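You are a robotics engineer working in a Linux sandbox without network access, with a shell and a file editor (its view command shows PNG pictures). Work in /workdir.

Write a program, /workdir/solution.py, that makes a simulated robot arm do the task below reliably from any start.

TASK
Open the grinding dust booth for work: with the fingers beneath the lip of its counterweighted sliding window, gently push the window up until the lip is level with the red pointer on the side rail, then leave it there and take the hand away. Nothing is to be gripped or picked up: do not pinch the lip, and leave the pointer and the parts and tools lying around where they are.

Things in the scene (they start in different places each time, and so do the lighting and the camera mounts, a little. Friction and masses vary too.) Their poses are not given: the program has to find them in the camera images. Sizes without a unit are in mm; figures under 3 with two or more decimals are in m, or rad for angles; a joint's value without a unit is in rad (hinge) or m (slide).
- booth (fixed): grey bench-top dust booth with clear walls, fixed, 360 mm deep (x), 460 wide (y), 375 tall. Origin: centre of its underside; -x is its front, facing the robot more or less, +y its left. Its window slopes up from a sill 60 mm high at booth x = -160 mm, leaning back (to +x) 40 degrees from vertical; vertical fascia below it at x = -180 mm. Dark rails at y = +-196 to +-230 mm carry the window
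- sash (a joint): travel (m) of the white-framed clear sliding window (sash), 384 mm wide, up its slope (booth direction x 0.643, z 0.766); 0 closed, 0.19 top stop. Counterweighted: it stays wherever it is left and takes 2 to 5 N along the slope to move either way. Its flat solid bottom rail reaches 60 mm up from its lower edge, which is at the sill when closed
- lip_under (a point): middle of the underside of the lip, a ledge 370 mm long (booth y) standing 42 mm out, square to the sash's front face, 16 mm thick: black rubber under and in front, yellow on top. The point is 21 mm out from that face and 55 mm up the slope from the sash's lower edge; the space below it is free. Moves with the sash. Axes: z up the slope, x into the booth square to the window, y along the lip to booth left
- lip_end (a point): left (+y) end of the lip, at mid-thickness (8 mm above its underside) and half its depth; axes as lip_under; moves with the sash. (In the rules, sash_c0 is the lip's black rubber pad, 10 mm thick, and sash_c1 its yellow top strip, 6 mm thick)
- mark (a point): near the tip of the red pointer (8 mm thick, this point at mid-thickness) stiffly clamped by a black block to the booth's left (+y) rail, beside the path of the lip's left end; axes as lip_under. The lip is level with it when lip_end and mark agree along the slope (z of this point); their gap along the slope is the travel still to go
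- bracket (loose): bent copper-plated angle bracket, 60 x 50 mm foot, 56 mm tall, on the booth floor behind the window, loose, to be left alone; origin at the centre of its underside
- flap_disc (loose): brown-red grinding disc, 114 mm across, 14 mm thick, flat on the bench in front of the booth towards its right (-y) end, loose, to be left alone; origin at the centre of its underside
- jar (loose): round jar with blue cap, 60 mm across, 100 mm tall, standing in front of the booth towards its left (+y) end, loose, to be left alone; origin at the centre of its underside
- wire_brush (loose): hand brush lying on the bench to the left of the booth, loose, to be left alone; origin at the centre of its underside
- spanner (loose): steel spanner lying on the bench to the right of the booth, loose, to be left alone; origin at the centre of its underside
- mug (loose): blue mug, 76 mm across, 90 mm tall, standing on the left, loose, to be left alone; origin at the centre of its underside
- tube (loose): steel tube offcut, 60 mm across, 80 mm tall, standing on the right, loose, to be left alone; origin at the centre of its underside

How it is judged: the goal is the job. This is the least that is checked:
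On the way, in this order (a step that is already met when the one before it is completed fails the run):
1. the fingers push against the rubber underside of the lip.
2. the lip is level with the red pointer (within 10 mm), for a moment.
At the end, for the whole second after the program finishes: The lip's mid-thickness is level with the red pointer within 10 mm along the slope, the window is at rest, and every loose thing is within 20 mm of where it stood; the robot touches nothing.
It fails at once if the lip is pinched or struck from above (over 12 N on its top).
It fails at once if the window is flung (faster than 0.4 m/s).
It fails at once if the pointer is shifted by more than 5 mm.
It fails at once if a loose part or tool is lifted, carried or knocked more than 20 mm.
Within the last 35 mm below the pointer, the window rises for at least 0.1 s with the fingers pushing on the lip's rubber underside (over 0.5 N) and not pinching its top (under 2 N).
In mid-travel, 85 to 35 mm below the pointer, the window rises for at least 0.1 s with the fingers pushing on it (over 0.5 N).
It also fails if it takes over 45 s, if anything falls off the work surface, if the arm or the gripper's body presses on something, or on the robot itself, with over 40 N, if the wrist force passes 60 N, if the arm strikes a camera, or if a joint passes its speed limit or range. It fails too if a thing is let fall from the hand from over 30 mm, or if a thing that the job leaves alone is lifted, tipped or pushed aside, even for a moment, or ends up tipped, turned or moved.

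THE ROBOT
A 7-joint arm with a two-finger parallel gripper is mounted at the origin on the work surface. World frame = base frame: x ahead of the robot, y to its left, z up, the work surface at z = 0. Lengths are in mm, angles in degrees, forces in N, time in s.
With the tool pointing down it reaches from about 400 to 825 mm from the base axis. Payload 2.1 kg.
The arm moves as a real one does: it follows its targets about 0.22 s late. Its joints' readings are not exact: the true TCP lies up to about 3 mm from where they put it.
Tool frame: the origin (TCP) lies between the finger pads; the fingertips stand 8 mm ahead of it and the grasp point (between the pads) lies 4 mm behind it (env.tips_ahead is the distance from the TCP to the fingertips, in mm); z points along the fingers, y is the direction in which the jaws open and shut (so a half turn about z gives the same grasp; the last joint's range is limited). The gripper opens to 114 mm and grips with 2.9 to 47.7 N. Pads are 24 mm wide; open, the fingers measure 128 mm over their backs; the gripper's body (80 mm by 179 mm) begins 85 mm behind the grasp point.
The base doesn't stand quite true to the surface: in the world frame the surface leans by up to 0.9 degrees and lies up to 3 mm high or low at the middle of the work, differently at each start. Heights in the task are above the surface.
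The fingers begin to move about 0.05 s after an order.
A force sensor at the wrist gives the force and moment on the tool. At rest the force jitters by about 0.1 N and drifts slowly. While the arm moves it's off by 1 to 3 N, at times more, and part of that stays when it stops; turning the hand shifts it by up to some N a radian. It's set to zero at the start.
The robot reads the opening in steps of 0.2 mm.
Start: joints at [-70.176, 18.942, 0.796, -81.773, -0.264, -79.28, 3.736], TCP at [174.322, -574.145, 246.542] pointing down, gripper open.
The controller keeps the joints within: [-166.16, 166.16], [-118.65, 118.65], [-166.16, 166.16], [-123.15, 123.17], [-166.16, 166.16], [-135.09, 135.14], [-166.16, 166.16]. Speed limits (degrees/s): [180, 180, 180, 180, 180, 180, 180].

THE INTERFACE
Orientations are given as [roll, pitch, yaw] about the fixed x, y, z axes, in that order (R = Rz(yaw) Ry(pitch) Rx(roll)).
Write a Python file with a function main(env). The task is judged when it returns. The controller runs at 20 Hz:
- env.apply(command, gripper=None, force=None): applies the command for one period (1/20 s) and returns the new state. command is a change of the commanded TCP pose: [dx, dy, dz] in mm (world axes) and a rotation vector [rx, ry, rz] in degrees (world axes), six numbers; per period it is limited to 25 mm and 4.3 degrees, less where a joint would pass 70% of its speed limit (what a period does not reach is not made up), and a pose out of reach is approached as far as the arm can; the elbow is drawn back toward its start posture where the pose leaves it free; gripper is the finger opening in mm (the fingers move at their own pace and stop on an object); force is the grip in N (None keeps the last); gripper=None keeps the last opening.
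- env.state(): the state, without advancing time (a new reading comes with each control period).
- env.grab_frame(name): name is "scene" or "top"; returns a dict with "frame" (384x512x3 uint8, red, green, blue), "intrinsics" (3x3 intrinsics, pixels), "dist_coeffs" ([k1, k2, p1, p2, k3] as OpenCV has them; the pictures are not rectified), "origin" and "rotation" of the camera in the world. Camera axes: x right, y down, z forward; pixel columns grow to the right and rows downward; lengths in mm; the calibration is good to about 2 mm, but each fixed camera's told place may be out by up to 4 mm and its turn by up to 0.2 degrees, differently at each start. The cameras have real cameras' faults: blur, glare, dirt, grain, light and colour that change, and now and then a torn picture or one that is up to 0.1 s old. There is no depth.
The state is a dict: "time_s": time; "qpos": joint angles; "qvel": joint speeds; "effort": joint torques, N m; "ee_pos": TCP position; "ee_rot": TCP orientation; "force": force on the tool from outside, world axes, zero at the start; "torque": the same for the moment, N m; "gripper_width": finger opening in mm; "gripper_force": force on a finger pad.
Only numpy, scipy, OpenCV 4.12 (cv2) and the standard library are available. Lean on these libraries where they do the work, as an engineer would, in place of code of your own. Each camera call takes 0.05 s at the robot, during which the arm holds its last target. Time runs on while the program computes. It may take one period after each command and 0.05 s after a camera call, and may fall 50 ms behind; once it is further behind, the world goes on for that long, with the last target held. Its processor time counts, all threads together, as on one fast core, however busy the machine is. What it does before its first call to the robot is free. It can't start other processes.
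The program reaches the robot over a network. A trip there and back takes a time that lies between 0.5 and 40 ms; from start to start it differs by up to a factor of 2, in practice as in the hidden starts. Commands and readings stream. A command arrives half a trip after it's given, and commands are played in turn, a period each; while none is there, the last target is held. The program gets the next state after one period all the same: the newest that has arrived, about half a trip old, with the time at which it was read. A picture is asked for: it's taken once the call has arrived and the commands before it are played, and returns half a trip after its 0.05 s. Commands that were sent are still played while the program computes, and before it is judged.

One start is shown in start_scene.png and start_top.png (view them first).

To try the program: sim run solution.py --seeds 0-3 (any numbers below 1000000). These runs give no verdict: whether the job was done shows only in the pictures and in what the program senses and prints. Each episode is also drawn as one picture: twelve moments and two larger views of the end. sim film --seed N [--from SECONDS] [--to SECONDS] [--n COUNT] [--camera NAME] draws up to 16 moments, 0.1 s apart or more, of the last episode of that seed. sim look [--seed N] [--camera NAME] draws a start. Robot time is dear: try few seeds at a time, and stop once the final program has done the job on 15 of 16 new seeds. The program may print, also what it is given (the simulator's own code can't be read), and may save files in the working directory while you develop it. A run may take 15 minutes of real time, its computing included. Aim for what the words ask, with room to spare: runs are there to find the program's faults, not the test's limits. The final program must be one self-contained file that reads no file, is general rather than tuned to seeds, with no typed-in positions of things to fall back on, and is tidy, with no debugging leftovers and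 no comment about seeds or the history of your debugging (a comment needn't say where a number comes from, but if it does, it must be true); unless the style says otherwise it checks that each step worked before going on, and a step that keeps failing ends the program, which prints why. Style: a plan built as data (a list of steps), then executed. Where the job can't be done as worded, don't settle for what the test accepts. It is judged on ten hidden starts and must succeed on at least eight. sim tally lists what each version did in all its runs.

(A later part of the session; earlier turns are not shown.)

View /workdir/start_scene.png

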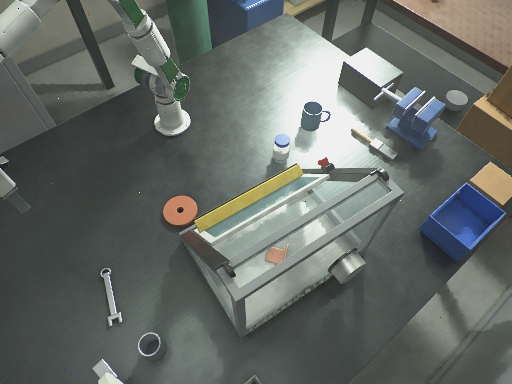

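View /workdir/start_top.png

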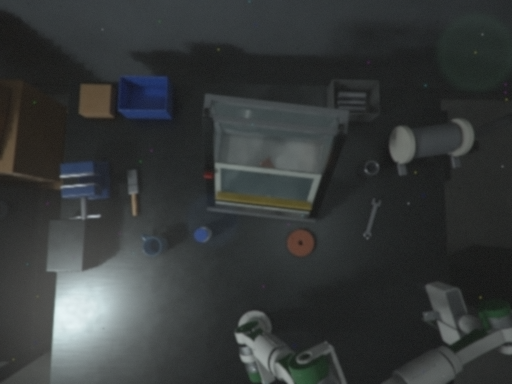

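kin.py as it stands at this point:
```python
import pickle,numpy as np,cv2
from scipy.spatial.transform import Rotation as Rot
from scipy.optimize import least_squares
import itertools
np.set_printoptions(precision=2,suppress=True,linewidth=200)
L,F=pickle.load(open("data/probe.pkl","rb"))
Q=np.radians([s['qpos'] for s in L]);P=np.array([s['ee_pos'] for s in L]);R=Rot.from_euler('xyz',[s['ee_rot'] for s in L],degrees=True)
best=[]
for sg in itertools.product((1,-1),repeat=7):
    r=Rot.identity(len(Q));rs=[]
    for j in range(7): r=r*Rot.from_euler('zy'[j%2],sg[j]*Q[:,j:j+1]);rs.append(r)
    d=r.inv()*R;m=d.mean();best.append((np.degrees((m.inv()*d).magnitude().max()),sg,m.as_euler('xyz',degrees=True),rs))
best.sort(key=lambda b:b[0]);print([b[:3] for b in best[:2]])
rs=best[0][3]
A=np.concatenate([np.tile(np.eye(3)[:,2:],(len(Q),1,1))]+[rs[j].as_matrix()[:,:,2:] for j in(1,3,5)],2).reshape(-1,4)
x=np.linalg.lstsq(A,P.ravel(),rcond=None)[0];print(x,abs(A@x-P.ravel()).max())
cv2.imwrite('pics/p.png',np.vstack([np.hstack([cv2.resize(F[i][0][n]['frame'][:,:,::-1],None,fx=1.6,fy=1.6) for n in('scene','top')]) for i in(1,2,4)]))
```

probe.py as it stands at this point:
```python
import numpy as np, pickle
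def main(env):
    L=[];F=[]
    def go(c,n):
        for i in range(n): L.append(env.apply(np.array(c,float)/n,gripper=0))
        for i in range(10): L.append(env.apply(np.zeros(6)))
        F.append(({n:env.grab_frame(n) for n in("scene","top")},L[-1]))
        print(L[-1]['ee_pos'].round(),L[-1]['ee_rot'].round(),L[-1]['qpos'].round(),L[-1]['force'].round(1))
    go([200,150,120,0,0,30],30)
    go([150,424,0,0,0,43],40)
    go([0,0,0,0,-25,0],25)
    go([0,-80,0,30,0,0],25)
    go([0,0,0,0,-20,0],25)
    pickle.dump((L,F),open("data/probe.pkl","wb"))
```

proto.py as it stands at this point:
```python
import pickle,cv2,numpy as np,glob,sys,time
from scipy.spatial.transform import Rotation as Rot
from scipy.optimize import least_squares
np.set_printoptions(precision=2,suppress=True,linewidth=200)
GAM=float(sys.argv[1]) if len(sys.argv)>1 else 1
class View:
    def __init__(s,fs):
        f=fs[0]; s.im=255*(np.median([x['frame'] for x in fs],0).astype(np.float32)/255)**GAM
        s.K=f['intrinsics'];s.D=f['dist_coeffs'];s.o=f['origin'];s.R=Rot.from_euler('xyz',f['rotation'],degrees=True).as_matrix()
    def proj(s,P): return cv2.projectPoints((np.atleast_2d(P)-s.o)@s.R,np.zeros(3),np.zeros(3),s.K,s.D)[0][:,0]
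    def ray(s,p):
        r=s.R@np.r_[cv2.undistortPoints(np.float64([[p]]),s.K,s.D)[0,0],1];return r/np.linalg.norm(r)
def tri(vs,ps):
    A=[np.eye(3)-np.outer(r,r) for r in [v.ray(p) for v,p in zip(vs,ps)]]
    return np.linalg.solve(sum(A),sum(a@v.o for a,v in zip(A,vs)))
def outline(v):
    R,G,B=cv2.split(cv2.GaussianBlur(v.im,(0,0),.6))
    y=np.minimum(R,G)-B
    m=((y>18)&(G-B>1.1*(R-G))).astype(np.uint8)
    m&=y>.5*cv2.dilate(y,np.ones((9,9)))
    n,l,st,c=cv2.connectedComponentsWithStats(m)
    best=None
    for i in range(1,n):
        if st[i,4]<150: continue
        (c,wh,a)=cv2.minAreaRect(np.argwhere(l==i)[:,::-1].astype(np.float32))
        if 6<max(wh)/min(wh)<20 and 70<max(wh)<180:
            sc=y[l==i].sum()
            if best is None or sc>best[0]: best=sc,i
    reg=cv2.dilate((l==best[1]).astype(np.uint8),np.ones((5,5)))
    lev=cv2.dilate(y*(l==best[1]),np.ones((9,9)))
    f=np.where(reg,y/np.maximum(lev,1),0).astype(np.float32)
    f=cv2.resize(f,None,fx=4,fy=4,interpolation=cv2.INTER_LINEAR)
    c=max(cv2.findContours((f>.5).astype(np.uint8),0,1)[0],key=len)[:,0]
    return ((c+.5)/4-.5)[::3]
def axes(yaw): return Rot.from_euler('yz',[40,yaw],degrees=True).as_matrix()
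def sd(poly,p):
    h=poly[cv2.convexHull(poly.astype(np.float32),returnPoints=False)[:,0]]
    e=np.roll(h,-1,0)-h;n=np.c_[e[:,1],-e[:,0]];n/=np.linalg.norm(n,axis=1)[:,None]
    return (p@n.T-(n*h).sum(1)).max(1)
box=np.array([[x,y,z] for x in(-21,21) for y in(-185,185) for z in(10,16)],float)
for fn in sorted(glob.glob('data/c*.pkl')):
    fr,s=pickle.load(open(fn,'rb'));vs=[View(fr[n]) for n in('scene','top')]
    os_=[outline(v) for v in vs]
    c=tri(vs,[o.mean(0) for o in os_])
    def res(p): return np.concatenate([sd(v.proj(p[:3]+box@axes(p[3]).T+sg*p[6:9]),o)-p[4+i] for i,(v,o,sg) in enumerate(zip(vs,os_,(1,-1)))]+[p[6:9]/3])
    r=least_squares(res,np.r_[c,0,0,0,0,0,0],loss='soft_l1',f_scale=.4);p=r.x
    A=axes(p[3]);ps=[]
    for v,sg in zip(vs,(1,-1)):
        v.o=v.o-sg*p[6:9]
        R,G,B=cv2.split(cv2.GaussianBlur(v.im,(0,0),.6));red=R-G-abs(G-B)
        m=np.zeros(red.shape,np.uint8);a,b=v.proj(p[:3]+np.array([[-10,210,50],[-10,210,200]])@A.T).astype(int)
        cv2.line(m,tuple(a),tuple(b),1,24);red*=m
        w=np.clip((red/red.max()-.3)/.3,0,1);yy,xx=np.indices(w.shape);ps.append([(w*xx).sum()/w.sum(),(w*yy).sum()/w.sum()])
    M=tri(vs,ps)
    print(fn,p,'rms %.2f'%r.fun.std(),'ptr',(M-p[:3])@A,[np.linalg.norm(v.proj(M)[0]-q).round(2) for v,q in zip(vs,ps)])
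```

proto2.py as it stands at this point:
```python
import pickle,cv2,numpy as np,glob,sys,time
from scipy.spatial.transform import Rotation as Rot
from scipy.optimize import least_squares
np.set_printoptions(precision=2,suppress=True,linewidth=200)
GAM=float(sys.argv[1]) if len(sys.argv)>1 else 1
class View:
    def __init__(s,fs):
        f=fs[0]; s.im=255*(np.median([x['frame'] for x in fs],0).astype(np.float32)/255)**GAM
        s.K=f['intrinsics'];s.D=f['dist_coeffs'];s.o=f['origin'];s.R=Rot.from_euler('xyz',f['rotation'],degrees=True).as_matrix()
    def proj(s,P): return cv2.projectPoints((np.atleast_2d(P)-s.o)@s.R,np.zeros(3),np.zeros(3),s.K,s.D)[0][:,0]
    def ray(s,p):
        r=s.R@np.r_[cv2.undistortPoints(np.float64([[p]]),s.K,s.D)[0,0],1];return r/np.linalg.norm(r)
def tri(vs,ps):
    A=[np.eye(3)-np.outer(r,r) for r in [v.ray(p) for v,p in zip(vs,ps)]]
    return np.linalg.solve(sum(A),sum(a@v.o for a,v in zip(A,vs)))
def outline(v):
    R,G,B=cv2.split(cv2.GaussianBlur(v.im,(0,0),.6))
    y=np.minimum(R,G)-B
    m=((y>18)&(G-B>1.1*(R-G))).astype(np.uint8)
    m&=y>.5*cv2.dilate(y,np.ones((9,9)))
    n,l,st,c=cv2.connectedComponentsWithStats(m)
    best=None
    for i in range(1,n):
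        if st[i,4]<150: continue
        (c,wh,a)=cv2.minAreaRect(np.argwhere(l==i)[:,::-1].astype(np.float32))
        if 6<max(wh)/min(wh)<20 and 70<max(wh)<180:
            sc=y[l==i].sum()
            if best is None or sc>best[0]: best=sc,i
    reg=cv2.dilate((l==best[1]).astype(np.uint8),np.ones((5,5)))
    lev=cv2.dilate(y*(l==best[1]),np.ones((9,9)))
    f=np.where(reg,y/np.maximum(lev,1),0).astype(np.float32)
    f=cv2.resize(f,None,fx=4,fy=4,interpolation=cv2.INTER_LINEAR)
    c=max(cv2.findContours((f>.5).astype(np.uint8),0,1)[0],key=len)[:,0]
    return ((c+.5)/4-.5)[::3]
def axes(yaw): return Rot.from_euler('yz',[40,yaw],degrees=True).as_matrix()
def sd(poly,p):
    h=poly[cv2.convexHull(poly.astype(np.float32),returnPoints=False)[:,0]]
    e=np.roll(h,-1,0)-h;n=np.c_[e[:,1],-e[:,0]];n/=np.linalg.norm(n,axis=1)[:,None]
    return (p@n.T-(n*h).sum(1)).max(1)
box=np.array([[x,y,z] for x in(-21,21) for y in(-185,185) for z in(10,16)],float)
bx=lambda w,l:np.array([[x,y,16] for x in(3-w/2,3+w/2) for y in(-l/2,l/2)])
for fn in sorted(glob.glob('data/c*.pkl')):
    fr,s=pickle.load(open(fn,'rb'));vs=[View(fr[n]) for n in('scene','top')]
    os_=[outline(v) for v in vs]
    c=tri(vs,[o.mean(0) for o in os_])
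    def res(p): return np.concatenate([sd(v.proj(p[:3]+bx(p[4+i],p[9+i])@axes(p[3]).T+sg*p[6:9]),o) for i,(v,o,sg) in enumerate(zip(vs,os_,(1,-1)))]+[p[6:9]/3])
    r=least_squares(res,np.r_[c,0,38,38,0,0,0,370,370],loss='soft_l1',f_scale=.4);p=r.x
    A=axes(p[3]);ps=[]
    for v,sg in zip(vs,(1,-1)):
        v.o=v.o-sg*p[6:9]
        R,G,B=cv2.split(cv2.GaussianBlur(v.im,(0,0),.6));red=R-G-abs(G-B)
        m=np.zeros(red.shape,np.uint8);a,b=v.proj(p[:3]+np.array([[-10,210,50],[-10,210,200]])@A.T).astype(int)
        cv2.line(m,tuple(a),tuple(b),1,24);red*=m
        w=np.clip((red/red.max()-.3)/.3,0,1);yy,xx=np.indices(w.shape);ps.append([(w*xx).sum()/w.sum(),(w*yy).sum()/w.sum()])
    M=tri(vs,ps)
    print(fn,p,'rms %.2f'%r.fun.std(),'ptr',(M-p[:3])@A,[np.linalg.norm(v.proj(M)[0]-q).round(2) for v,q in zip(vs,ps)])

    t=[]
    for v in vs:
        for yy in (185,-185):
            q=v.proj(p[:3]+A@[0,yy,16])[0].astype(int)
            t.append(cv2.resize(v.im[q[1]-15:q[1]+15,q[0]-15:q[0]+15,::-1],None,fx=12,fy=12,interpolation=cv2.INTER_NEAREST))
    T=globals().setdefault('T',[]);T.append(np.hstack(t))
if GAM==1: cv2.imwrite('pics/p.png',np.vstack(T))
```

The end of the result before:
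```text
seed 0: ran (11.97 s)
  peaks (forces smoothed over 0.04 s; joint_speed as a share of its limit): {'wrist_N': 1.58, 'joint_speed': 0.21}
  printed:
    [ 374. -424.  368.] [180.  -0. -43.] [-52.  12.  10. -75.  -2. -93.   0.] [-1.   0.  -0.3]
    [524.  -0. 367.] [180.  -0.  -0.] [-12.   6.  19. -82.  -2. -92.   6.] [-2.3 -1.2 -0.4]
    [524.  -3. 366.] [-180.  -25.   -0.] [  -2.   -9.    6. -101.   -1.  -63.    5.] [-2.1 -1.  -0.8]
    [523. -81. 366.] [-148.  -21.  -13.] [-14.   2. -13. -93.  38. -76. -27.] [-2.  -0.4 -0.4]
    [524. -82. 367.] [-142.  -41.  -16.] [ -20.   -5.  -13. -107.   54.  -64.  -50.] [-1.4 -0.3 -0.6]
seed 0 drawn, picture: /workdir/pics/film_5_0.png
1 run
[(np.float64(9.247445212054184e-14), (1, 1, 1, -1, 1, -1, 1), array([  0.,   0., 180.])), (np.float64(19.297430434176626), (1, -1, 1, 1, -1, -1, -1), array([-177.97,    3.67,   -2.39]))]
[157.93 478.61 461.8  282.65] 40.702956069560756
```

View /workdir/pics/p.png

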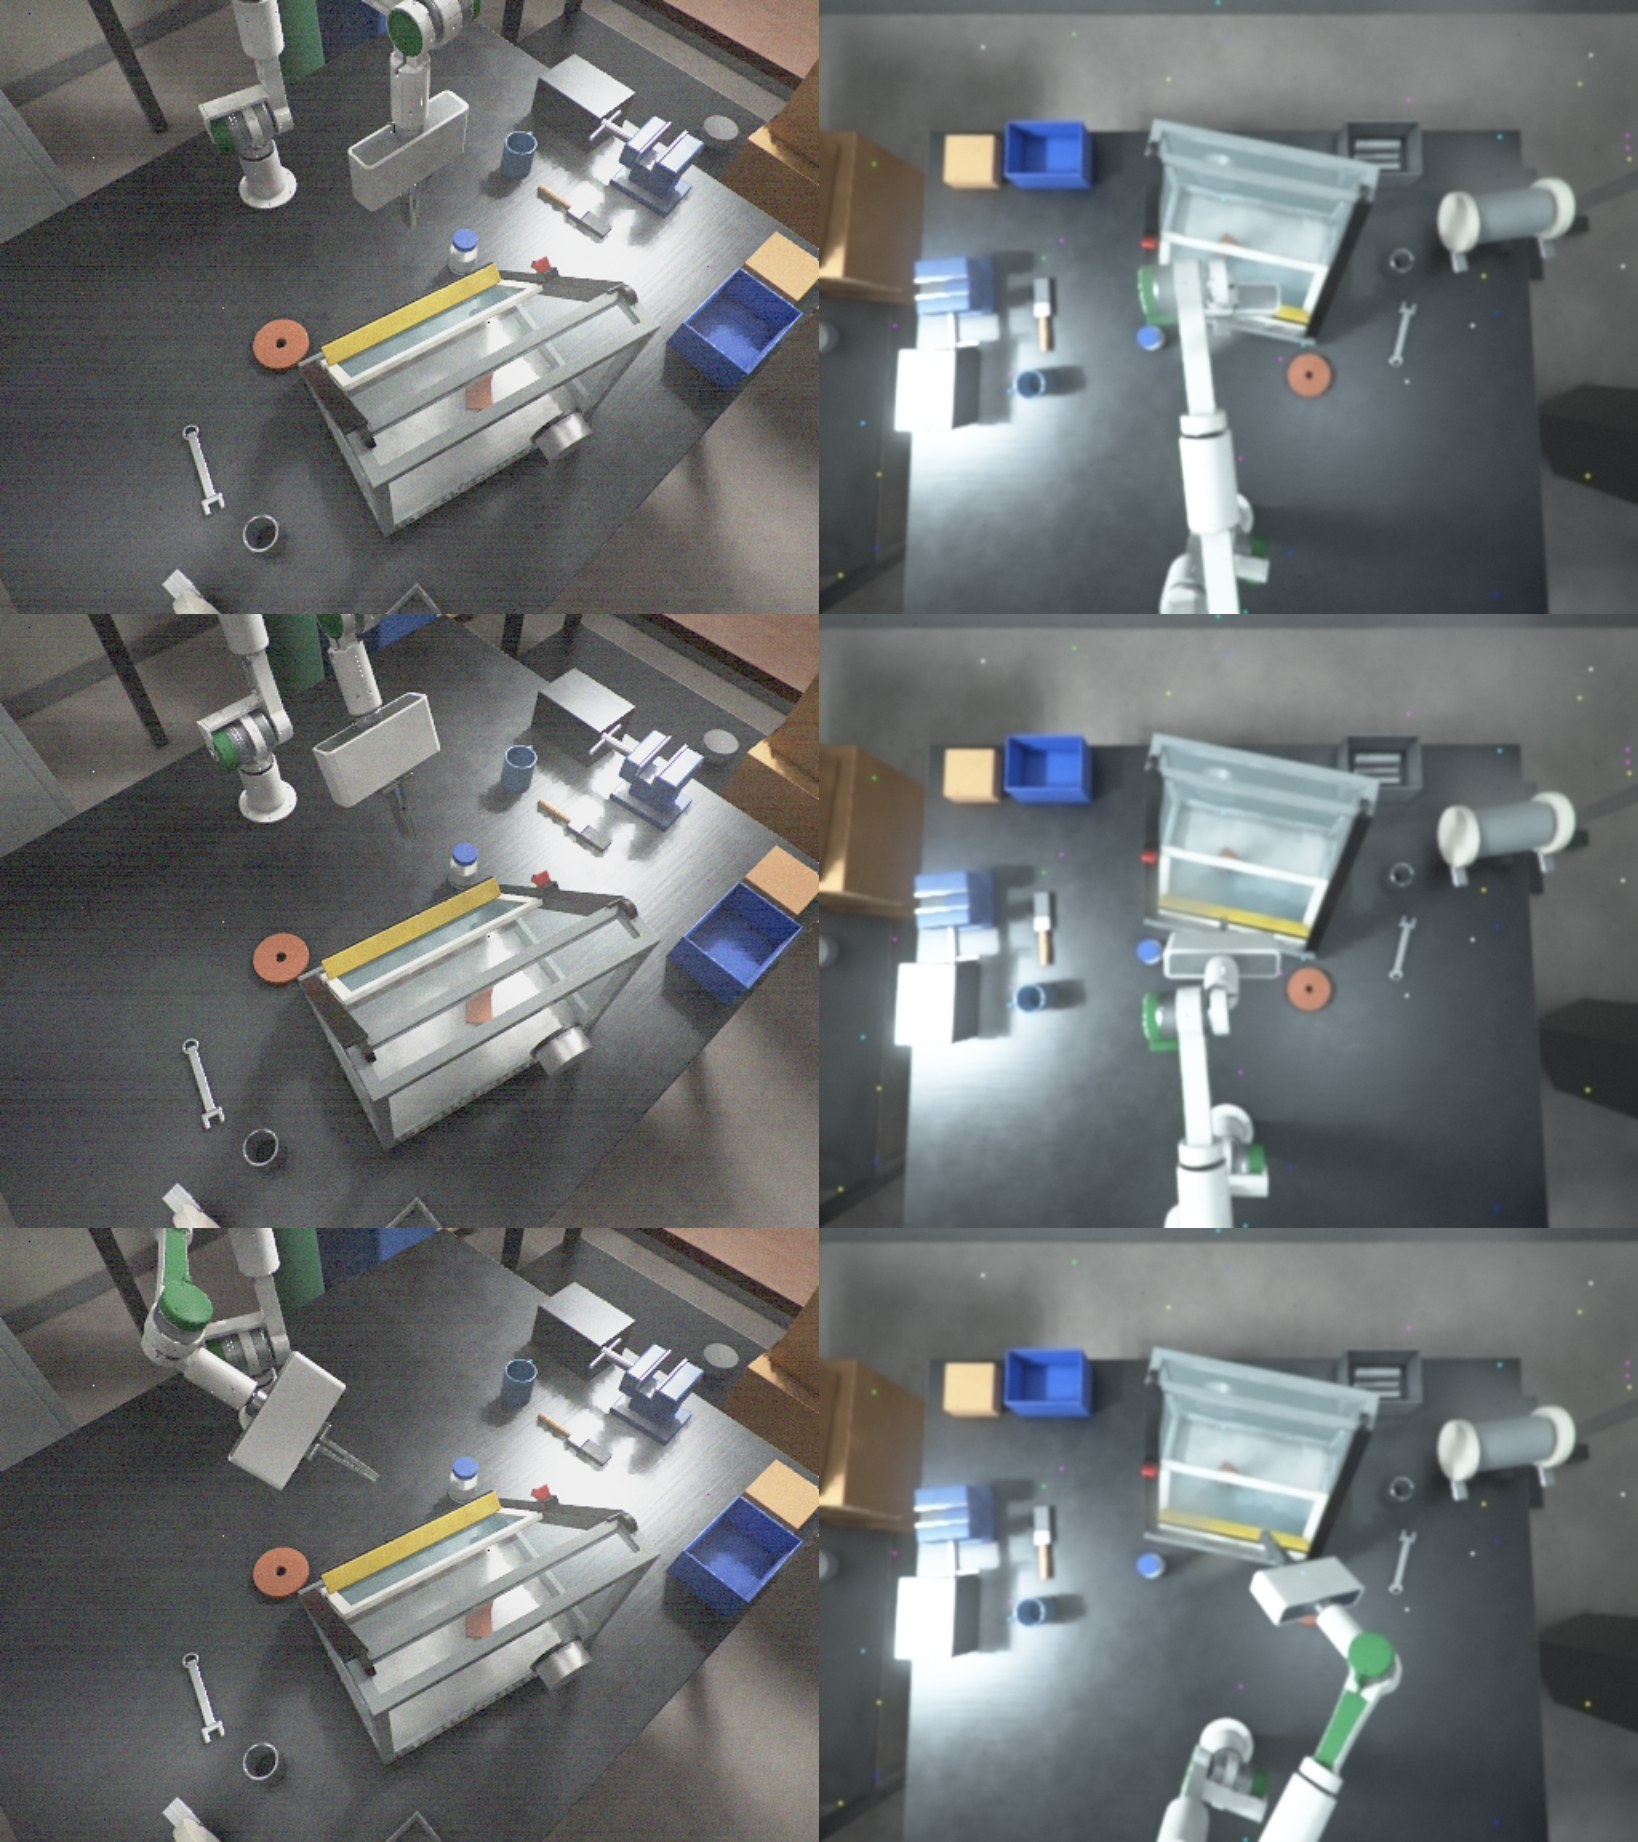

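```bash
cd /workdir; cat >> kin.py <<'E'
cols=[(0,2),(0,0),(1,0),(1,1),(1,2),(2,0),(3,0),(3,1),(3,2),(4,0),(5,0),(5,1),(5,2),(6,0),(6,1)]
A=np.stack([rs[j].as_matrix()[:,:,k].ravel() for j,k in cols],1)
x,_,rk,sv=np.linalg.lstsq(A,P.ravel(),rcond=None);print(dict(zip(cols,x.round(2))),abs(A@x-P.ravel()).max(),rk)
for s in L[90:125]: print(round(s['time_s'],2),s['ee_pos'],s['ee_rot'],s['force'])
E
python3 kin.py
```

View /workdir/pics/film_5_0.png

```text
[(np.float64(9.247445212054184e-14), (1, 1, 1, -1, 1, -1, 1), array([  0.,   0., 180.])), (np.float64(19.297430434176626), (1, -1, 1, 1, -1, -1, -1), array([-177.97,    3.67,   -2.39]))]
[157.93 478.61 461.8  282.65] 40.702956069560756
{(0, 2): np.float64(213.64), (0, 0): np.float64(0.0), (1, 0): np.float64(0.0), (1, 1): np.float64(66.44), (1, 2): np.float64(475.03), (2, 0): np.float64(-0.0), (3, 0): np.float64(-0.0), (3, 1): np.float64(-67.32), (3, 2): np.float64(451.52), (4, 0): np.float64(0.0), (5, 0): np.float64(0.0), (5, 1): np.float64(-36.06), (5, 2): np.float64(332.17), (6, 0): np.float64(-0.0), (6, 1): np.float64(-0.0)} 1.4210854715202004e-12 15
4.9 [524.18  -0.65 366.5 ] [179.96  -0.    -0.16] [-2.23 -0.85 -0.25]
4.95 [524.23  -0.58 366.5 ] [179.97  -0.01  -0.15] [-2.19 -0.75 -0.19]
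5.0 [524.05  -0.51 366.49] [179.99   0.    -0.14] [-2.48 -0.82 -0.09]
5.05 [524.78  -0.59 366.53] [-179.98   -0.28   -0.15] [-2.34 -1.08 -0.21]
5.1 [526.67  -0.71 366.55] [-179.95   -1.07   -0.18] [-1.38 -0.79 -0.76]
5.15 [526.05  -0.96 366.48] [-179.96   -1.64   -0.2 ] [-2.89 -1.15 -0.73]
5.2 [525.09  -1.08 366.47] [-179.98   -2.29   -0.21] [-2.21 -1.43 -0.59]
5.25 [523.44  -1.04 366.51] [179.99  -2.9   -0.2 ] [-3.13 -1.83  0.05]
5.3 [523.57  -0.82 366.6 ] [179.98  -3.85  -0.17] [-1.61 -1.02 -0.51]
5.35 [523.47  -0.41 366.66] [179.99  -4.79  -0.13] [-2.05 -0.68  0.09]
5.4 [523.43  -0.02 366.69] [-180.     -5.76   -0.1 ] [-2.4  -0.32 -0.81]
5.45 [523.4   -0.1  366.72] [179.99  -6.73  -0.1 ] [-2.28 -1.03 -0.15]
5.5 [523.36  -0.14 366.73] [179.99  -7.72  -0.11] [-2.46 -1.17 -0.56]
5.55 [523.33  -0.13 366.73] [179.99  -8.71  -0.11] [-2.07 -0.82  0.11]
5.6 [523.3   -0.12 366.75] [179.99  -9.7   -0.11] [-2.36 -0.95 -0.36]
5.65 [523.28  -0.12 366.74] [179.99 -10.7   -0.11] [-2.48 -0.8  -0.21]
5.7 [523.26  -0.12 366.74] [179.99 -11.69  -0.11] [-2.2  -1.03 -0.42]
5.75 [523.23  -0.12 366.73] [179.99 -12.69  -0.11] [-1.9  -1.14 -0.37]
5.8 [523.21  -0.12 366.72] [179.99 -13.69  -0.11] [-1.96 -0.82 -0.58]
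5.85 [523.2   -0.12 366.72] [179.99 -14.69  -0.11] [-1.95 -0.9  -0.72]
5.9 [523.18  -0.13 366.71] [179.99 -15.68  -0.11] [-2.01 -1.36 -0.27]
5.95 [523.17  -0.13 366.71] [180.   -16.68  -0.11] [-1.52 -1.02 -0.5 ]
6.0 [523.15  -0.13 366.7 ] [-180.    -17.68   -0.11] [-1.52 -0.57 -0.32]
6.05 [523.12  -0.07 366.66] [-179.99  -18.68   -0.11] [-2.11 -0.86 -0.57]
6.1 [523.1    0.04 366.64] [-179.97  -19.67   -0.11] [-1.89 -0.39 -0.63]
6.15 [523.08   0.21 366.61] [-179.94  -20.67   -0.09] [-1.97 -0.72 -0.64]
6.2 [523.05   0.21 366.58] [-179.94  -21.67   -0.09] [-1.83 -0.91 -0.6 ]
6.25 [522.82   0.14 366.61] [-179.94  -22.54   -0.1 ] [-2.41 -0.96 -0.83]
6.3 [522.84  -0.14 366.73] [-179.93  -23.26   -0.13] [-2.47 -1.05 -0.85]
6.35 [523.13  -0.72 366.83] [-179.92  -23.82   -0.2 ] [-2.05 -0.71 -0.5 ]
6.4 [523.27  -1.55 366.78] [-179.91  -24.2    -0.29] [-2.06 -0.86 -1.02]
6.45 [523.32  -2.65 366.67] [-179.89  -24.46   -0.41] [-2.04 -0.62 -0.94]
6.5 [523.5  -3.6 366.6] [-179.91  -24.63   -0.5 ] [-2.17 -0.86 -0.83]
6.55 [523.65  -3.9  366.49] [-179.94  -24.73   -0.51] [-2.17 -1.59 -0.85]
6.6 [523.8   -2.96 366.43] [-179.91  -24.81   -0.44] [-2.09 -1.02 -0.82]
```

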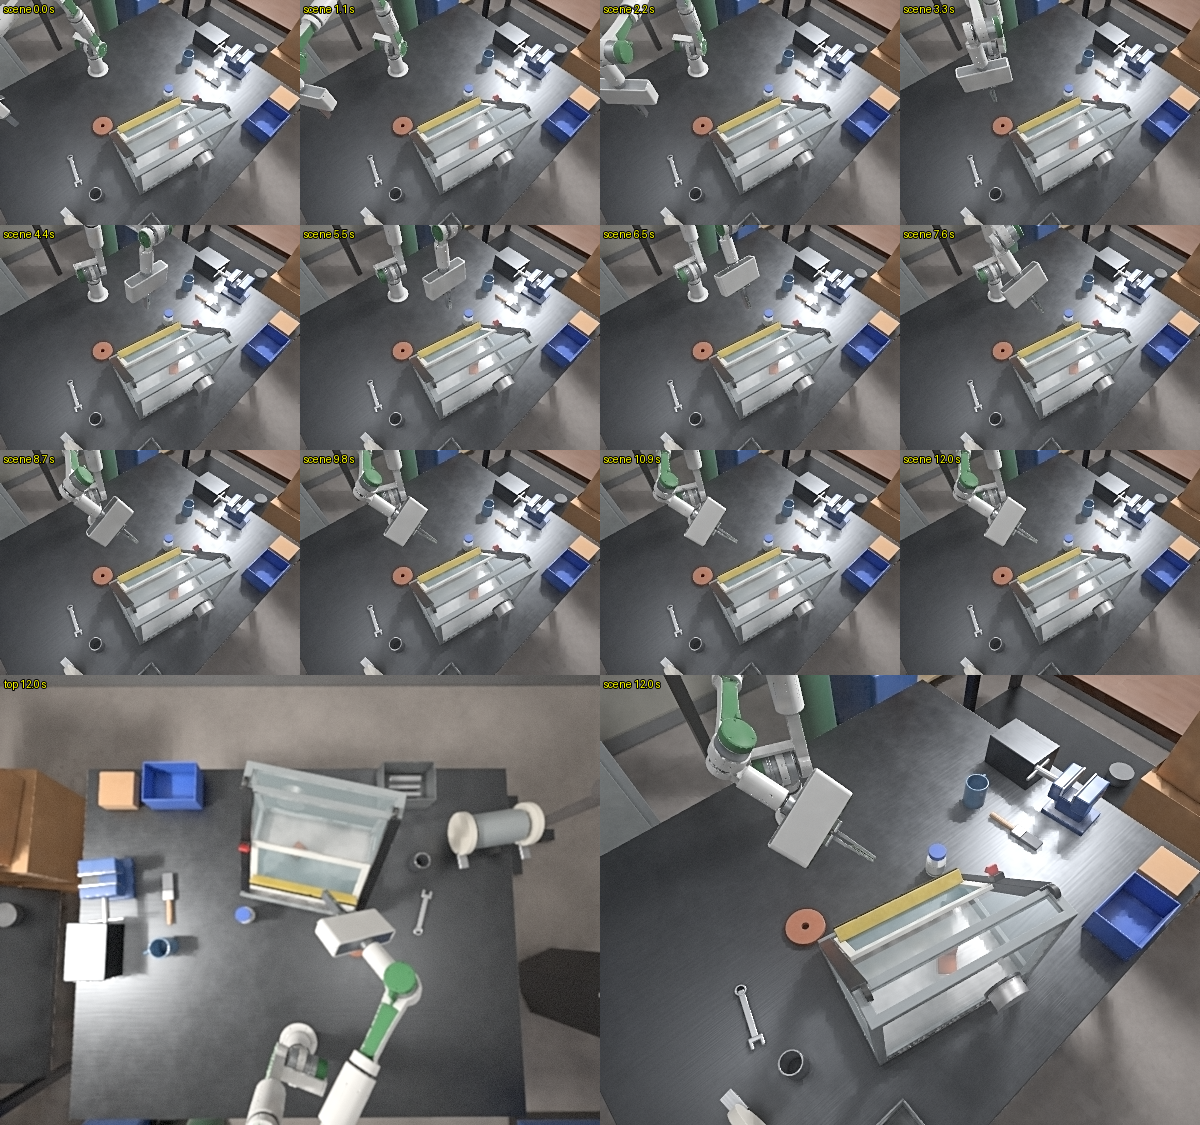

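```bash
cd /workdir; cat > ctl.py <<'E'
import pickle,numpy as np
from scipy.spatial.transform import Rotation as Rot
np.set_printoptions(precision=1,suppress=True,linewidth=200)
SG=(1,1,1,-1,1,-1,1);OFF={0:[0,0,213.64],1:[0,66.44,475.03],3:[0,-67.32,451.52],5:[0,-36.06,332.17]}
Q0=np.radians([-70.176,18.942,.796,-81.773,-.264,-79.28,3.736])
def r1(ax,t):
    c,s=np.cos(t),np.sin(t)
    return np.array([[c,-s,0],[s,c,0],[0,0,1]]) if ax==0 else np.array([[c,0,s],[0,1,0],[-s,0,c]])
def fk(q):
    R=np.eye(3);p=np.zeros(3);a=[];o=[]
    for j in range(7):
        a.append(SG[j]*R[:,2-j%2]);o.append(p);R=R@r1(j%2,SG[j]*q[j]);p=p+R@OFF.get(j,[0,0,0])
    a=np.array(a);J=np.vstack([np.cross(a,p-np.array(o)).T/1000,a.T])
    return p,R@np.diag([-1,-1,1]),J
def step(q,P,R,k,w):
    for i in range(3):
        p,r,J=fk(q);Ji=np.linalg.pinv(J)
        q=q+Ji@np.r_[(P-p)/1000,Rot.from_matrix(R@r.T).as_rotvec()]+(i==0)*k*(np.eye(7)-Ji@J)@(w*(Q0-q))
    return q
if __name__=="__main__":
    L,F=pickle.load(open("data/probe.pkl","rb"));Q=np.array([s['qpos'] for s in L]);print(Q[::5,2])
    for w in (np.ones(7),np.eye(7)[2],1-np.eye(7)[0]):
      for k in (0,.01,.02,.05,.1,.3,1):
        q=Q0.copy();P,R,_=fk(q);S=[]
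        for c,n in (([200,150,120,0,0,30],30),([150,424,0,0,0,43],40),([0,0,0,0,-25,0],25),([0,-80,0,30,0,0],25),([0,0,0,0,-20,0],25)):
            c=np.array(c)/n
            for i in range(n+10):
                if i<n: P=P+c[:3];R=Rot.from_rotvec(c[3:],degrees=True).as_matrix()@R
                q=step(q,P,R,k,w);S.append(np.degrees(q))
        S=np.array(S);print(w,k,abs(S[:-4,2]-Q[4:,2]).max(),S[[39,89,124,159,194],2])
E
python3 ctl.py
python3 - <<'E'
s=open('proto.py').read()
s=s.replace("for x in(-21,21)","for x in(-17,21)").replace("p[6:9]/3","p[6:9]*1.5")
s+='''
    t=[]
    for v in vs:
      for yy in (210,-210):
        q=v.proj(p[:3]+A@[0,yy,60])[0].astype(int)-40
        im=cv2.resize(v.im[q[1]:q[1]+80,q[0]:q[0]+80,::-1],None,fx=6,fy=6,interpolation=cv2.INTER_CUBIC).clip(0,255)
        im=(255*(im/255)**.7).astype(np.uint8)
        sg=np.sign(yy)
        for x,col in((21,(0,255,0)),(5,(255,0,255))):
          for y in (196,230):
            for z in range(-60,200,20):
                cv2.circle(im,tuple(((v.proj(p[:3]+A@[x,sg*y,z])[0]-q+.5)*6).astype(int)),2,col,-1)
        t.append(im)
    T=globals().setdefault('T',[]);T.append(np.hstack(t))
cv2.imwrite('pics/p.png',np.vstack(T[:3]))
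'''
open('proto3.py','w').write(s)
E
python3 proto3.py
```

View /workdir/pics/p.png

```text
[  1.    1.    3.    4.3   5.9   7.5   9.    9.9   8.9   8.6  10.3  11.4  12.8  14.4  16.   17.7  19.3  19.9  17.3  16.2  14.1  12.   10.    8.2   6.6   5.3   3.6  -1.5  -6.3 -10.1 -12.8 -13.7 -11.9
 -11.8 -11.7 -11.8 -12.2 -12.6 -12.9]
[1. 1. 1. 1. 1. 1. 1.] 0 22.769794000597518 [12.9 35.7 27.7  7.9  1.8]
[1. 1. 1. 1. 1. 1. 1.] 0.01 24.46470315431061 [13.  36.3 29.  11.1  6.1]
[1. 1. 1. 1. 1. 1. 1.] 0.02 25.67058639469765 [13.  36.6 29.7 12.8  7.7]
[1. 1. 1. 1. 1. 1. 1.] 0.05 27.80861036378944 [13.1 37.1 30.7 15.2  8.8]
[1. 1. 1. 1. 1. 1. 1.] 0.1 29.157792607457466 [13.2 37.1 31.3 16.4  8.8]
[1. 1. 1. 1. 1. 1. 1.] 0.3 30.39585735921247 [13.2 36.9 31.5 17.1  8.8]
[1. 1. 1. 1. 1. 1. 1.] 1 30.85697898963839 [13.2 36.9 31.5 17.1  8.8]
[0. 0. 1. 0. 0. 0. 0.] 0 22.769794000597518 [12.9 35.7 27.7  7.9  1.8]
[0. 0. 1. 0. 0. 0. 0.] 0.01 14.301827846082496 [11.4 28.6 19.2 -1.3 -5.7]
[0. 0. 1. 0. 0. 0. 0.] 0.02 8.375024044791143 [10.1 23.3 13.3 -6.1 -8.1]
[0. 0. 1. 0. 0. 0. 0.] 0.05 5.544388072396451 [ 7.1 13.6  4.6 -8.9 -6.4]
[0. 0. 1. 0. 0. 0. 0.] 0.1 10.356909046518101 [ 4.2  6.8  1.2 -5.8 -2.5]
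[0. 0. 1. 0. 0. 0. 0.] 0.3 16.664390272293694 [ 1.2  1.4  0.7 -0.1  0.4]
[0. 0. 1. 0. 0. 0. 0.] 1 18.875577056007753 [0.8 0.8 0.8 0.8 0.8]
[0. 1. 1. 1. 1. 1. 1.] 0 22.769794000597518 [12.9 35.7 27.7  7.9  1.8]
[0. 1. 1. 1. 1. 1. 1.] 0.01 13.136300805749883 [11.4 28.1 18.1 -3.4 -8.8]
[0. 1. 1. 1. 1. 1. 1.] 0.02 6.5561305599242345 [ 10.1  22.5  11.4  -9.  -12.4]
[0. 1. 1. 1. 1. 1. 1.] 0.05 5.212002509584185 [  7.3  12.2   1.8 -12.  -12.6]
[0. 1. 1. 1. 1. 1. 1.] 0.1 11.993998517392992 [  4.7   5.2  -2.3  -8.8 -11.4]
[0. 1. 1. 1. 1. 1. 1.] 0.3 18.221181786986826 [  2.4   0.1  -3.4  -3.6 -11.6]
[0. 1. 1. 1. 1. 1. 1.] 1 20.108674827259964 [  2.2  -0.4  -3.4  -3.  -11.7]
data/c0.pkl [553.48 -18.71 147.05 -12.09  -0.22  -0.39  -1.61  -0.46   0.02] rms 0.24 ptr [ -7.67 208.31 145.  ] [np.float64(0.37), np.float64(0.29)]
data/c1.pkl [491.54 -59.25 117.53   2.14  -0.21  -0.1   -0.02   1.58   0.03] rms 0.18 ptr [-10.5  209.44 131.  ] [np.float64(0.36), np.float64(0.28)]
data/c2.pkl [532.08  65.81 118.29  11.3   -0.15  -0.31   0.65  -1.85  -0.01] rms 0.21 ptr [ -7.93 208.29 125.99] [np.float64(0.01), np.float64(0.01)]
data/c3.pkl [519.73 -16.04 135.59 -10.14  -0.2    0.1   -1.3    1.03   0.08] rms 0.23 ptr [ -9.51 206.99 139.38] [np.float64(0.34), np.float64(0.26)]
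```

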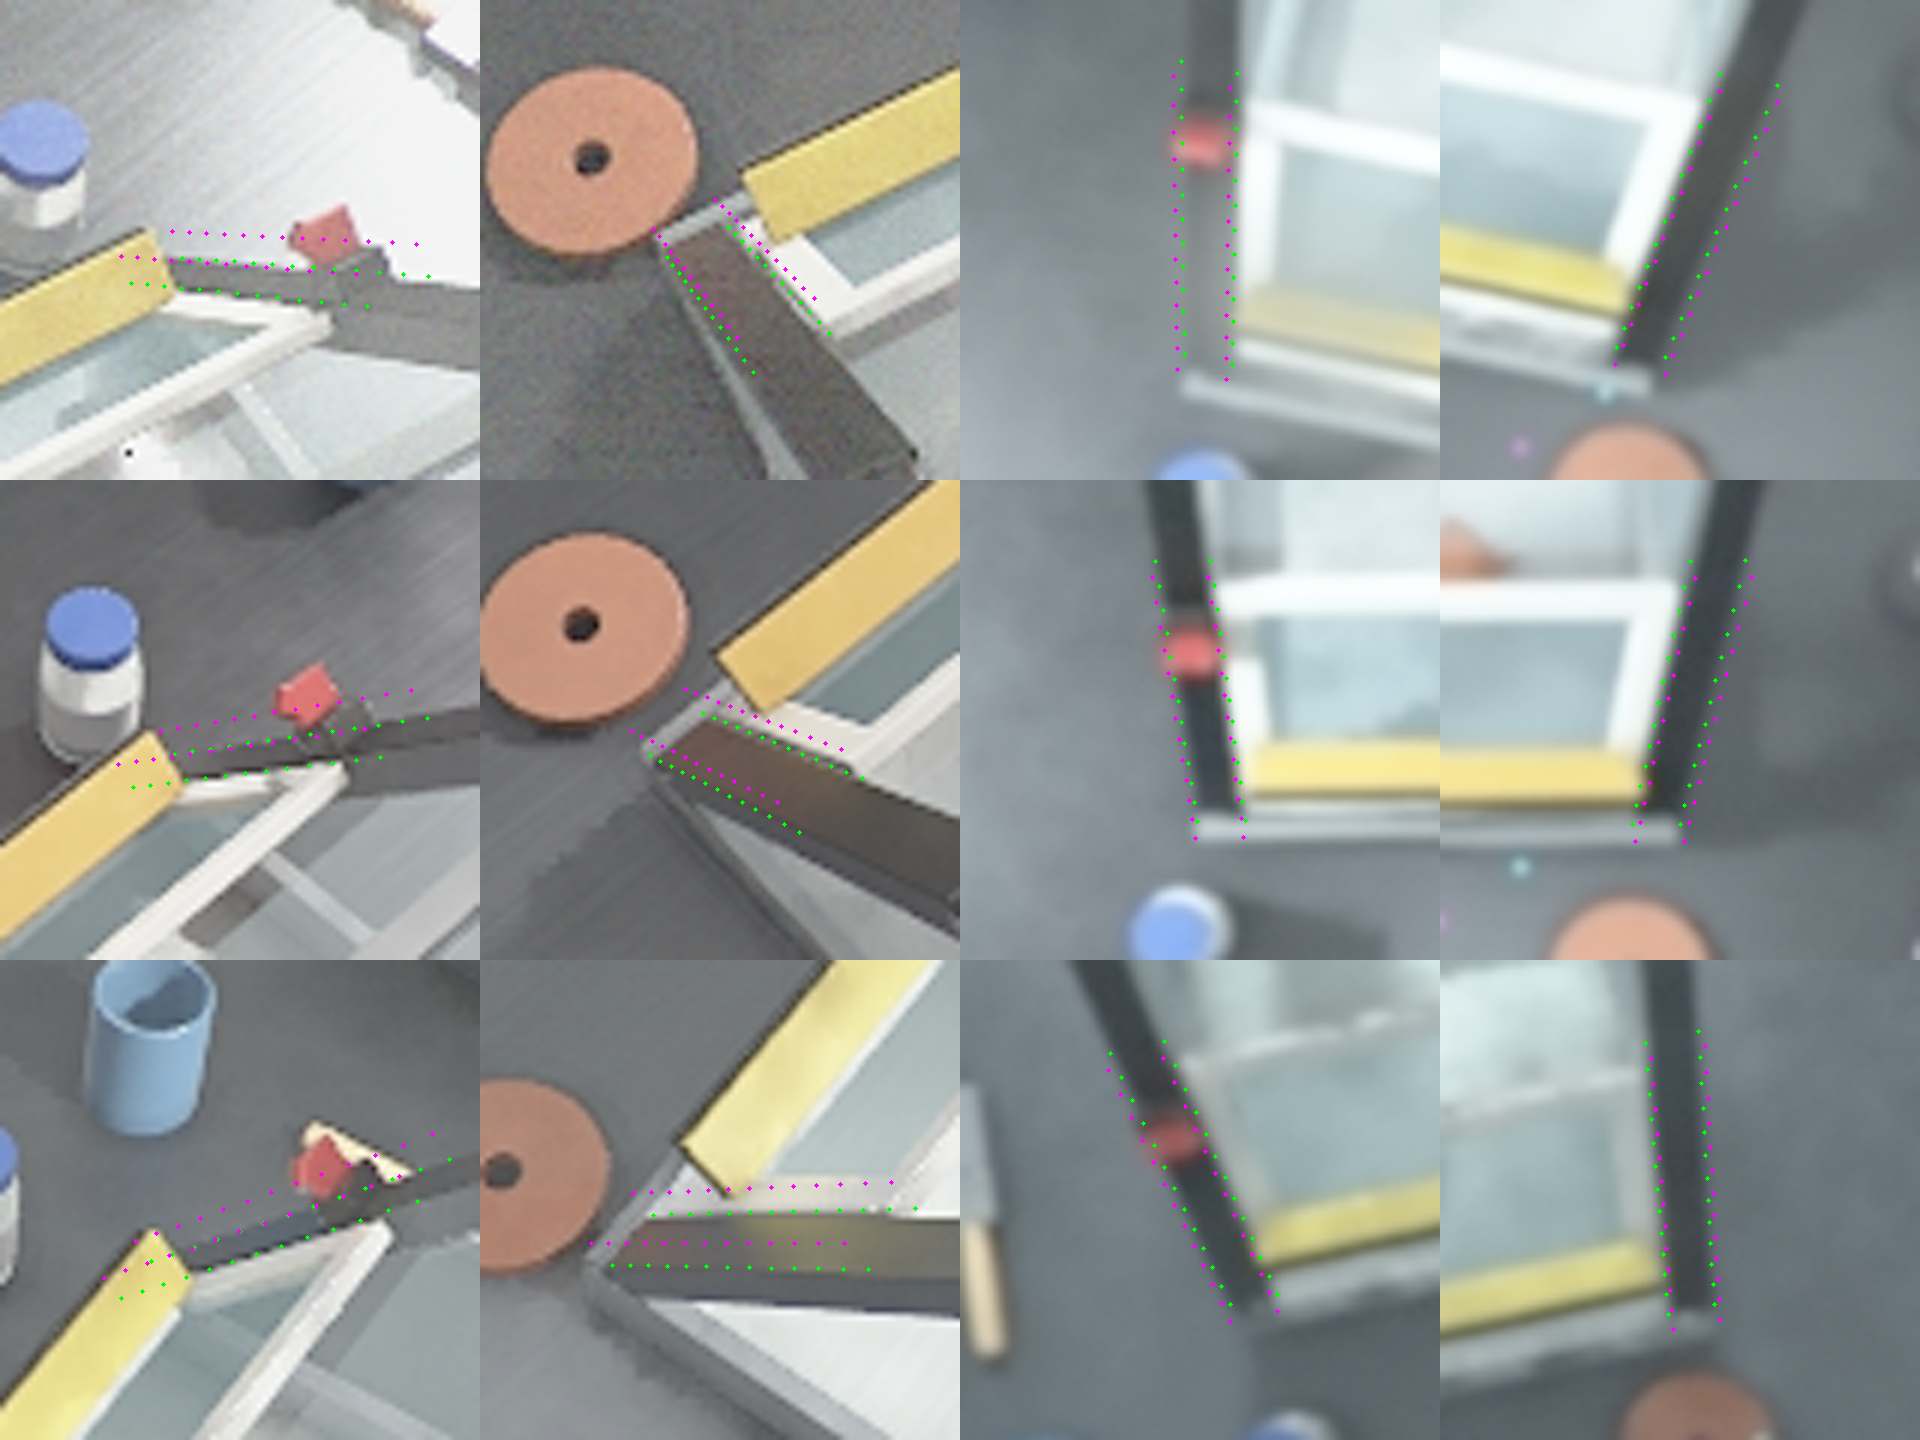

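```bash
cd /workdir; cat > sweep.py <<'E'
from ctl import *
import itertools
def grid(lo,hi,d=8):
    g=np.stack(np.meshgrid(*[np.linspace(a,b,int((b-a)/d)+2) for a,b in zip(lo,hi)]),-1).reshape(-1,3)
    return g[((g==lo)|(g==hi)).any(1)]
HAND=np.vstack([grid([-40,-90,-190],[40,90,-97]),grid([-15,-22,-97],[15,22,-75])])
def bd(P,lo,hi):
    d=np.maximum(np.array(lo)-P,P-hi);return (np.linalg.norm(np.maximum(d,0),axis=1)+np.minimum(d.max(1),0)).min()
def Rl(a):
    a=np.radians(a);z=np.array([np.cos(a),np.sin(a),0]);x=np.array([0,0,1.]);return np.c_[x,np.cross(z,x),z]
T=Rot.from_euler('y',40,degrees=True).as_matrix()
C=[]
for y in (-160,-150,-140,-120,-100,-60,60,100,120,140,150):
  o=[]
  for a in range(10,70,5):
    a=-np.sign(y)*a;H=HAND@Rl(a).T+[4,y,-30];W=H@T.T+[0,0,117]
    c=[bd(H,[-21,-185,-500],[21,185,500]),bd(H,[21,-230,-500],[500,230,500]),bd(H,[-25,188,-500],[21,232,500]),bd(W,[-42,-230,0],[300,230,60]),W[:,2].min()-14,bd(W,[-300,100,0],[-42,400,100])]
    o.append(f"{a}:{min(c):.0f}({np.argmin(c)})")
    if min(c)>14:C.append((y,a,min(c)))
  print(y,*o)
def ik(P,R):
    q=np.radians([np.degrees(np.arctan2(*(P-332*R[:,2])[1::-1])),20,0,-110,0,-50,0]);p,r,_=fk(q);d=Rot.from_matrix(R@r.T).as_rotvec()
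    for t in np.r_[np.linspace(0,1,6),1,1,1,1]:q=step(q,p+t*(P-p),Rot.from_rotvec(t*d).as_matrix()@r,.5,1-np.eye(7)[0])
    return np.degrees(q)
for x,y,yaw in itertools.product((480,530),(-70,0,40,90),(-13,0,13)):
    A=Rot.from_euler('yz',[40,yaw],degrees=True).as_matrix();o=[]
    for sd in(-1,1):
        b=max(((np.linalg.norm([x,y,117-214]+A@([4,c[0],-30]-340*Rl(c[1])[:,2])),c) for c in C if c[0]*sd>0))
        R=A@Rl(b[1][1]);P=[x,y,117]+A@[4,b[1][0],-30]-8*R[:,2]
        o.append(f"{b[1][0]} {b[1][1]} d={b[0]:.0f} {ik(P,R).round()} out {ik(P-45*A[:,0],R)[3]:.0f}")
    print(x,y,yaw,*o,sep=' | ')
E
python3 sweep.py
```

```text
-160 10:46(0) 15:44(0) 20:43(0) 25:42(0) 30:41(0) 35:40(0) 40:40(0) 45:40(0) 50:40(0) 55:35(4) 60:28(4) 65:21(4)
-150 10:45(0) 15:42(0) 20:40(0) 25:38(0) 30:36(0) 35:34(0) 40:34(0) 45:33(0) 50:32(0) 55:32(3) 60:28(4) 65:21(4)
-140 10:45(0) 15:42(0) 20:38(0) 25:34(0) 30:31(0) 35:29(0) 40:27(0) 45:26(0) 50:25(0) 55:24(3) 60:19(3) 65:16(3)
-120 10:45(0) 15:42(0) 20:38(0) 25:34(0) 30:29(0) 35:24(0) 40:18(0) 45:13(0) 50:9(0) 55:8(0) 60:3(3) 65:-1(3)
-100 10:45(0) 15:42(0) 20:38(0) 25:34(0) 30:29(0) 35:24(0) 40:17(3) 45:6(3) 50:0(3) 55:-3(3) 60:-9(3) 65:-12(3)
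-60 10:45(0) 15:42(0) 20:35(0) 25:25(0) 30:14(0) 35:5(0) 40:0(0) 45:-4(0) 50:-8(0) 55:-12(0) 60:-18(3) 65:-25(3)
60 -10:12(5) -15:6(5) -20:-0(5) -25:-7(5) -30:-14(5) -35:-21(5) -40:-21(5) -45:-21(5) -50:-21(5) -55:-21(5) -60:-21(5) -65:-25(3)
100 -10:12(5) -15:6(5) -20:-0(5) -25:-7(5) -30:-14(5) -35:-21(5) -40:-21(5) -45:-21(5) -50:-21(5) -55:-21(5) -60:-21(2) -65:-21(5)
120 -10:12(5) -15:6(5) -20:-0(5) -25:-7(5) -30:-14(5) -35:-21(5) -40:-21(5) -45:-21(5) -50:-21(5) -55:-21(5) -60:-21(5) -65:-21(5)
140 -10:12(5) -15:6(5) -20:-0(5) -25:-7(5) -30:-14(5) -35:-21(5) -40:-21(5) -45:-21(5) -50:-21(5) -55:-21(5) -60:-21(5) -65:-21(5)
150 -10:12(5) -15:6(5) -20:-0(5) -25:-7(5) -30:-14(5) -35:-21(5) -40:-21(5) -45:-21(5) -50:-21(5) -55:-21(5) -60:-21(5) -65:-21(5)
Traceback (most recent call last):
  File "/workdir/sweep.py", line 28, in <module>
    b=max(((np.linalg.norm([x,y,117-214]+A@([4,c[0],-30]-340*Rl(c[1])[:,2])),c) for c in C if c[0]*sd>0))
ValueError: max() iterable argument is empty
```

```bash
cd /workdir; python3 - <<'E'
s=open('sweep.py').read()
head=s[:s.index("C=[]")];ik=s[s.index("def ik"):s.index("for x,y,yaw")]
open('sweep2.py','w').write(head+ik+'''
def RR(a,b,r): return Rot.from_euler('y',b,degrees=True).as_matrix()@Rl(a)@Rot.from_euler('z',r,degrees=True).as_matrix()
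C=[]
for y,a,b,r in itertools.product((-160,-145,-130,130,145,160),range(10,71,5),(0,5,10,15,20),range(-90,90,15)):
    a=-np.sign(y)*a;R=RR(a,b,r);H=HAND@R.T+[4,y,-30];W=H@T.T+[0,0,117]
    c=[bd(H,[-21,-185,-500],[21,185,500]),bd(H,[21,-230,-500],[500,230,500]),bd(H,[-25,188,-500],[21,232,500]),bd(W,[-42,-230,0],[300,230,60]),W[:,2].min()-14,bd(W,[-300,100,0],[-42,400,100])]
    if min(c)>18:C.append((y,a,b,r,round(min(c)),R))
for x,y,yaw in itertools.product((480,530),(-70,0,40,90),(-13,0,13)):
    A=Rot.from_euler('yz',[40,yaw],degrees=True).as_matrix();o=[]
    for sd,bb in((-1,0),(-1,10),(-1,20),(1,0),(1,10)):
        l=[(np.linalg.norm([x,y,117-214]+A@([4,c[0],-30]-340*c[5][:,2]))+c[4]*.01,c) for c in C if c[0]*sd>0 and c[2]==bb]
        if not l: o.append('-');continue
        d,c=max(l,key=lambda t:t[0])
        R=A@c[5];P=[x,y,117]+A@[4,c[0],-30]-8*R[:,2]
        o.append(f"{' '.join(map(str,c[:5]))} d={d:.0f} {ik(P,R)[3]:.0f} {ik(P-45*A[:,0],R)[3]:.0f}")
    print(f"{x} {y} {yaw}",*o,sep=' | ')
''')
E
python3 sweep2.py
cat > rng.py <<'E'
src=open('proto.py').read();exec(src[:src.index("for fn in")])
fr,_=pickle.load(open('data/c0.pkl','rb'))
for s in range(4,28):
    f=dict(fr['top'][0]);f['frame']=cv2.imread(f'looks/top_{s}.png')[:,:,::-1];f['origin']=np.array([435,0,1250.]);f['rotation']=np.array([-175.4,0,-90])
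    v=View([f]);o=outline(v);P=np.array([v.o+v.ray(p)*(145-1250)/v.ray(p)[2] for p in o]);d=np.linalg.svd(P-P.mean(0))[2][0]
    print(s,P.mean(0)[:2]-[11,0],round(np.degrees(np.arctan(-d[0]/d[1]))))
E
python3 rng.py
```

```text
480 -70 -13 | -160 70 0 -60 22 d=582 -111 -114 | -160 70 10 -75 22 d=591 -110 -113 | -160 70 20 -90 21 d=601 -108 -111 | - | 160 -30 10 30 22 d=474 -112 -114
480 -70 0 | -160 70 0 -60 22 d=667 -97 -100 | -160 70 10 -75 22 d=674 -96 -99 | -160 70 20 -90 21 d=684 -94 -98 | - | 160 -30 10 30 22 d=392 -123 -130
480 -70 13 | -160 70 0 -60 22 d=743 -82 -85 | -160 70 10 -75 22 d=749 -81 -84 | -160 70 20 -90 21 d=757 -80 -83 | - | 160 -30 10 30 22 d=308 -142 -146
480 0 -13 | -160 70 0 -60 22 d=521 -119 -122 | -160 70 10 -75 22 d=530 -118 -121 | -160 70 20 -90 21 d=542 -117 -120 | - | 160 -30 10 30 22 d=521 -105 -107
480 0 0 | -160 70 0 -60 22 d=611 -106 -109 | -160 70 10 -75 22 d=619 -105 -108 | -160 70 20 -90 21 d=629 -104 -107 | - | 160 -30 10 30 22 d=442 -116 -119
480 0 13 | -160 70 0 -60 22 d=692 -92 -95 | -160 70 10 -75 22 d=699 -91 -95 | -160 70 20 -90 21 d=708 -90 -93 | - | 160 -30 10 30 22 d=359 -129 -137
480 40 -13 | -160 70 0 -60 22 d=488 -123 -125 | -160 70 10 -75 22 d=497 -123 -124 | -160 70 20 -90 21 d=509 -121 -123 | - | 160 -30 10 30 22 d=550 -101 -102
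480 40 0 | -160 70 0 -60 22 d=580 -111 -114 | -160 70 10 -75 22 d=588 -110 -113 | -160 70 20 -90 21 d=599 -109 -112 | - | 160 -30 10 30 22 d=472 -112 -114
480 40 13 | -160 70 0 -60 22 d=664 -97 -101 | -160 70 10 -75 22 d=672 -96 -100 | -160 70 20 -90 21 d=681 -95 -98 | - | 160 -30 10 30 22 d=390 -123 -130
480 90 -13 | -160 70 0 -60 22 d=447 -128 -130 | -160 70 10 -75 22 d=457 -127 -128 | -160 70 20 -90 21 d=469 -125 -127 | - | 160 -30 10 30 22 d=588 -95 -97
480 90 0 | -160 70 0 -60 22 d=543 -116 -119 | -160 70 10 -75 22 d=552 -115 -118 | -160 70 20 -90 21 d=563 -114 -117 | - | 160 -30 10 30 22 d=512 -106 -108
480 90 13 | -160 70 0 -60 22 d=631 -103 -106 | -160 70 10 -75 22 d=639 -102 -105 | -160 70 20 -90 21 d=649 -100 -104 | - | 160 -30 10 30 22 d=432 -117 -121
530 -70 -13 | -160 70 0 -60 22 d=607 -107 -110 | -160 70 10 -75 22 d=616 -105 -109 | -160 70 20 -90 21 d=628 -104 -107 | - | 160 -30 10 30 22 d=513 -106 -109
530 -70 0 | -160 70 0 -60 22 d=696 -91 -95 | -160 70 10 -75 22 d=704 -90 -94 | -160 70 20 -90 21 d=714 -88 -92 | - | 160 -30 10 30 22 d=429 -118 -122
530 -70 13 | -160 70 0 -60 22 d=777 -74 -79 | -160 70 10 -75 22 d=784 -73 -77 | -160 70 20 -90 21 d=792 -72 -76 | - | 160 -30 10 30 22 d=344 -130 -140
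530 0 -13 | -160 70 0 -60 22 d=549 -115 -118 | -160 70 10 -75 22 d=559 -114 -117 | -160 70 20 -90 21 d=571 -113 -115 | - | 160 -30 10 30 22 d=556 -100 -102
530 0 0 | -160 70 0 -60 22 d=643 -101 -104 | -160 70 10 -75 22 d=651 -100 -103 | -160 70 20 -90 21 d=662 -98 -102 | - | 160 -30 10 30 22 d=474 -111 -114
530 0 13 | -160 70 0 -60 22 d=728 -85 -89 | -160 70 10 -75 22 d=735 -84 -88 | -160 70 20 -90 21 d=745 -82 -86 | - | 160 -30 10 30 22 d=390 -123 -131
530 40 -13 | -160 70 0 -60 22 d=517 -119 -121 | -160 70 10 -75 22 d=527 -118 -120 | -160 70 20 -90 21 d=540 -117 -119 | - | 160 -30 10 30 22 d=583 -96 -98
530 40 0 | -160 70 0 -60 22 d=613 -106 -109 | -160 70 10 -75 22 d=622 -104 -108 | -160 70 20 -90 21 d=634 -103 -106 | - | 160 -30 10 30 22 d=503 -107 -110
530 40 13 | -160 70 0 -60 22 d=702 -90 -94 | -160 70 10 -75 22 d=710 -89 -93 | -160 70 20 -90 21 d=719 -87 -91 | - | 160 -30 10 30 22 d=419 -119 -124
530 90 -13 | -160 70 0 -60 22 d=479 -123 -125 | -160 70 10 -75 22 d=490 -122 -124 | -160 70 20 -90 21 d=503 -121 -123 | - | 160 -30 10 30 22 d=619 -90 -92
530 90 0 | -160 70 0 -60 22 d=578 -111 -114 | -160 70 10 -75 22 d=588 -110 -113 | -160 70 20 -90 21 d=600 -108 -112 | - | 160 -30 10 30 22 d=541 -102 -104
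530 90 13 | -160 70 0 -60 22 d=671 -96 -100 | -160 70 10 -75 22 d=679 -95 -98 | -160 70 20 -90 21 d=690 -93 -97 | - | 160 -30 10 30 22 d=458 -114 -117
4 [558.63  12.68] -11
5 [549.38  77.45] -5
6 [530.68 -18.91] -4
7 [536.95  76.45] -8
8 [525.25  93.25] 6
9 [560.29 -56.17] 9
10 [582.9  -31.64] -11
11 [487.55   9.17] -12
12 [505.87 114.15] -8
13 [552.09  80.65] -5
14 [576.   -42.32] 8
15 [558.35  70.61] -12
16 [524.04 -22.19] -2
17 [552.89 -80.58] -4
18 [550.21  53.41] -12
19 [512.78 120.38] -11
20 [517.81   0.96] 1
21 [544.3   59.14] -9
22 [518.32 -85.98] 4
23 [562.37  44.55] -11
24 [509.94 -39.54] -1
25 [510.19 -88.62] -2
26 [536.99 -75.34] 4
27 [569.21 -45.11] -6
```

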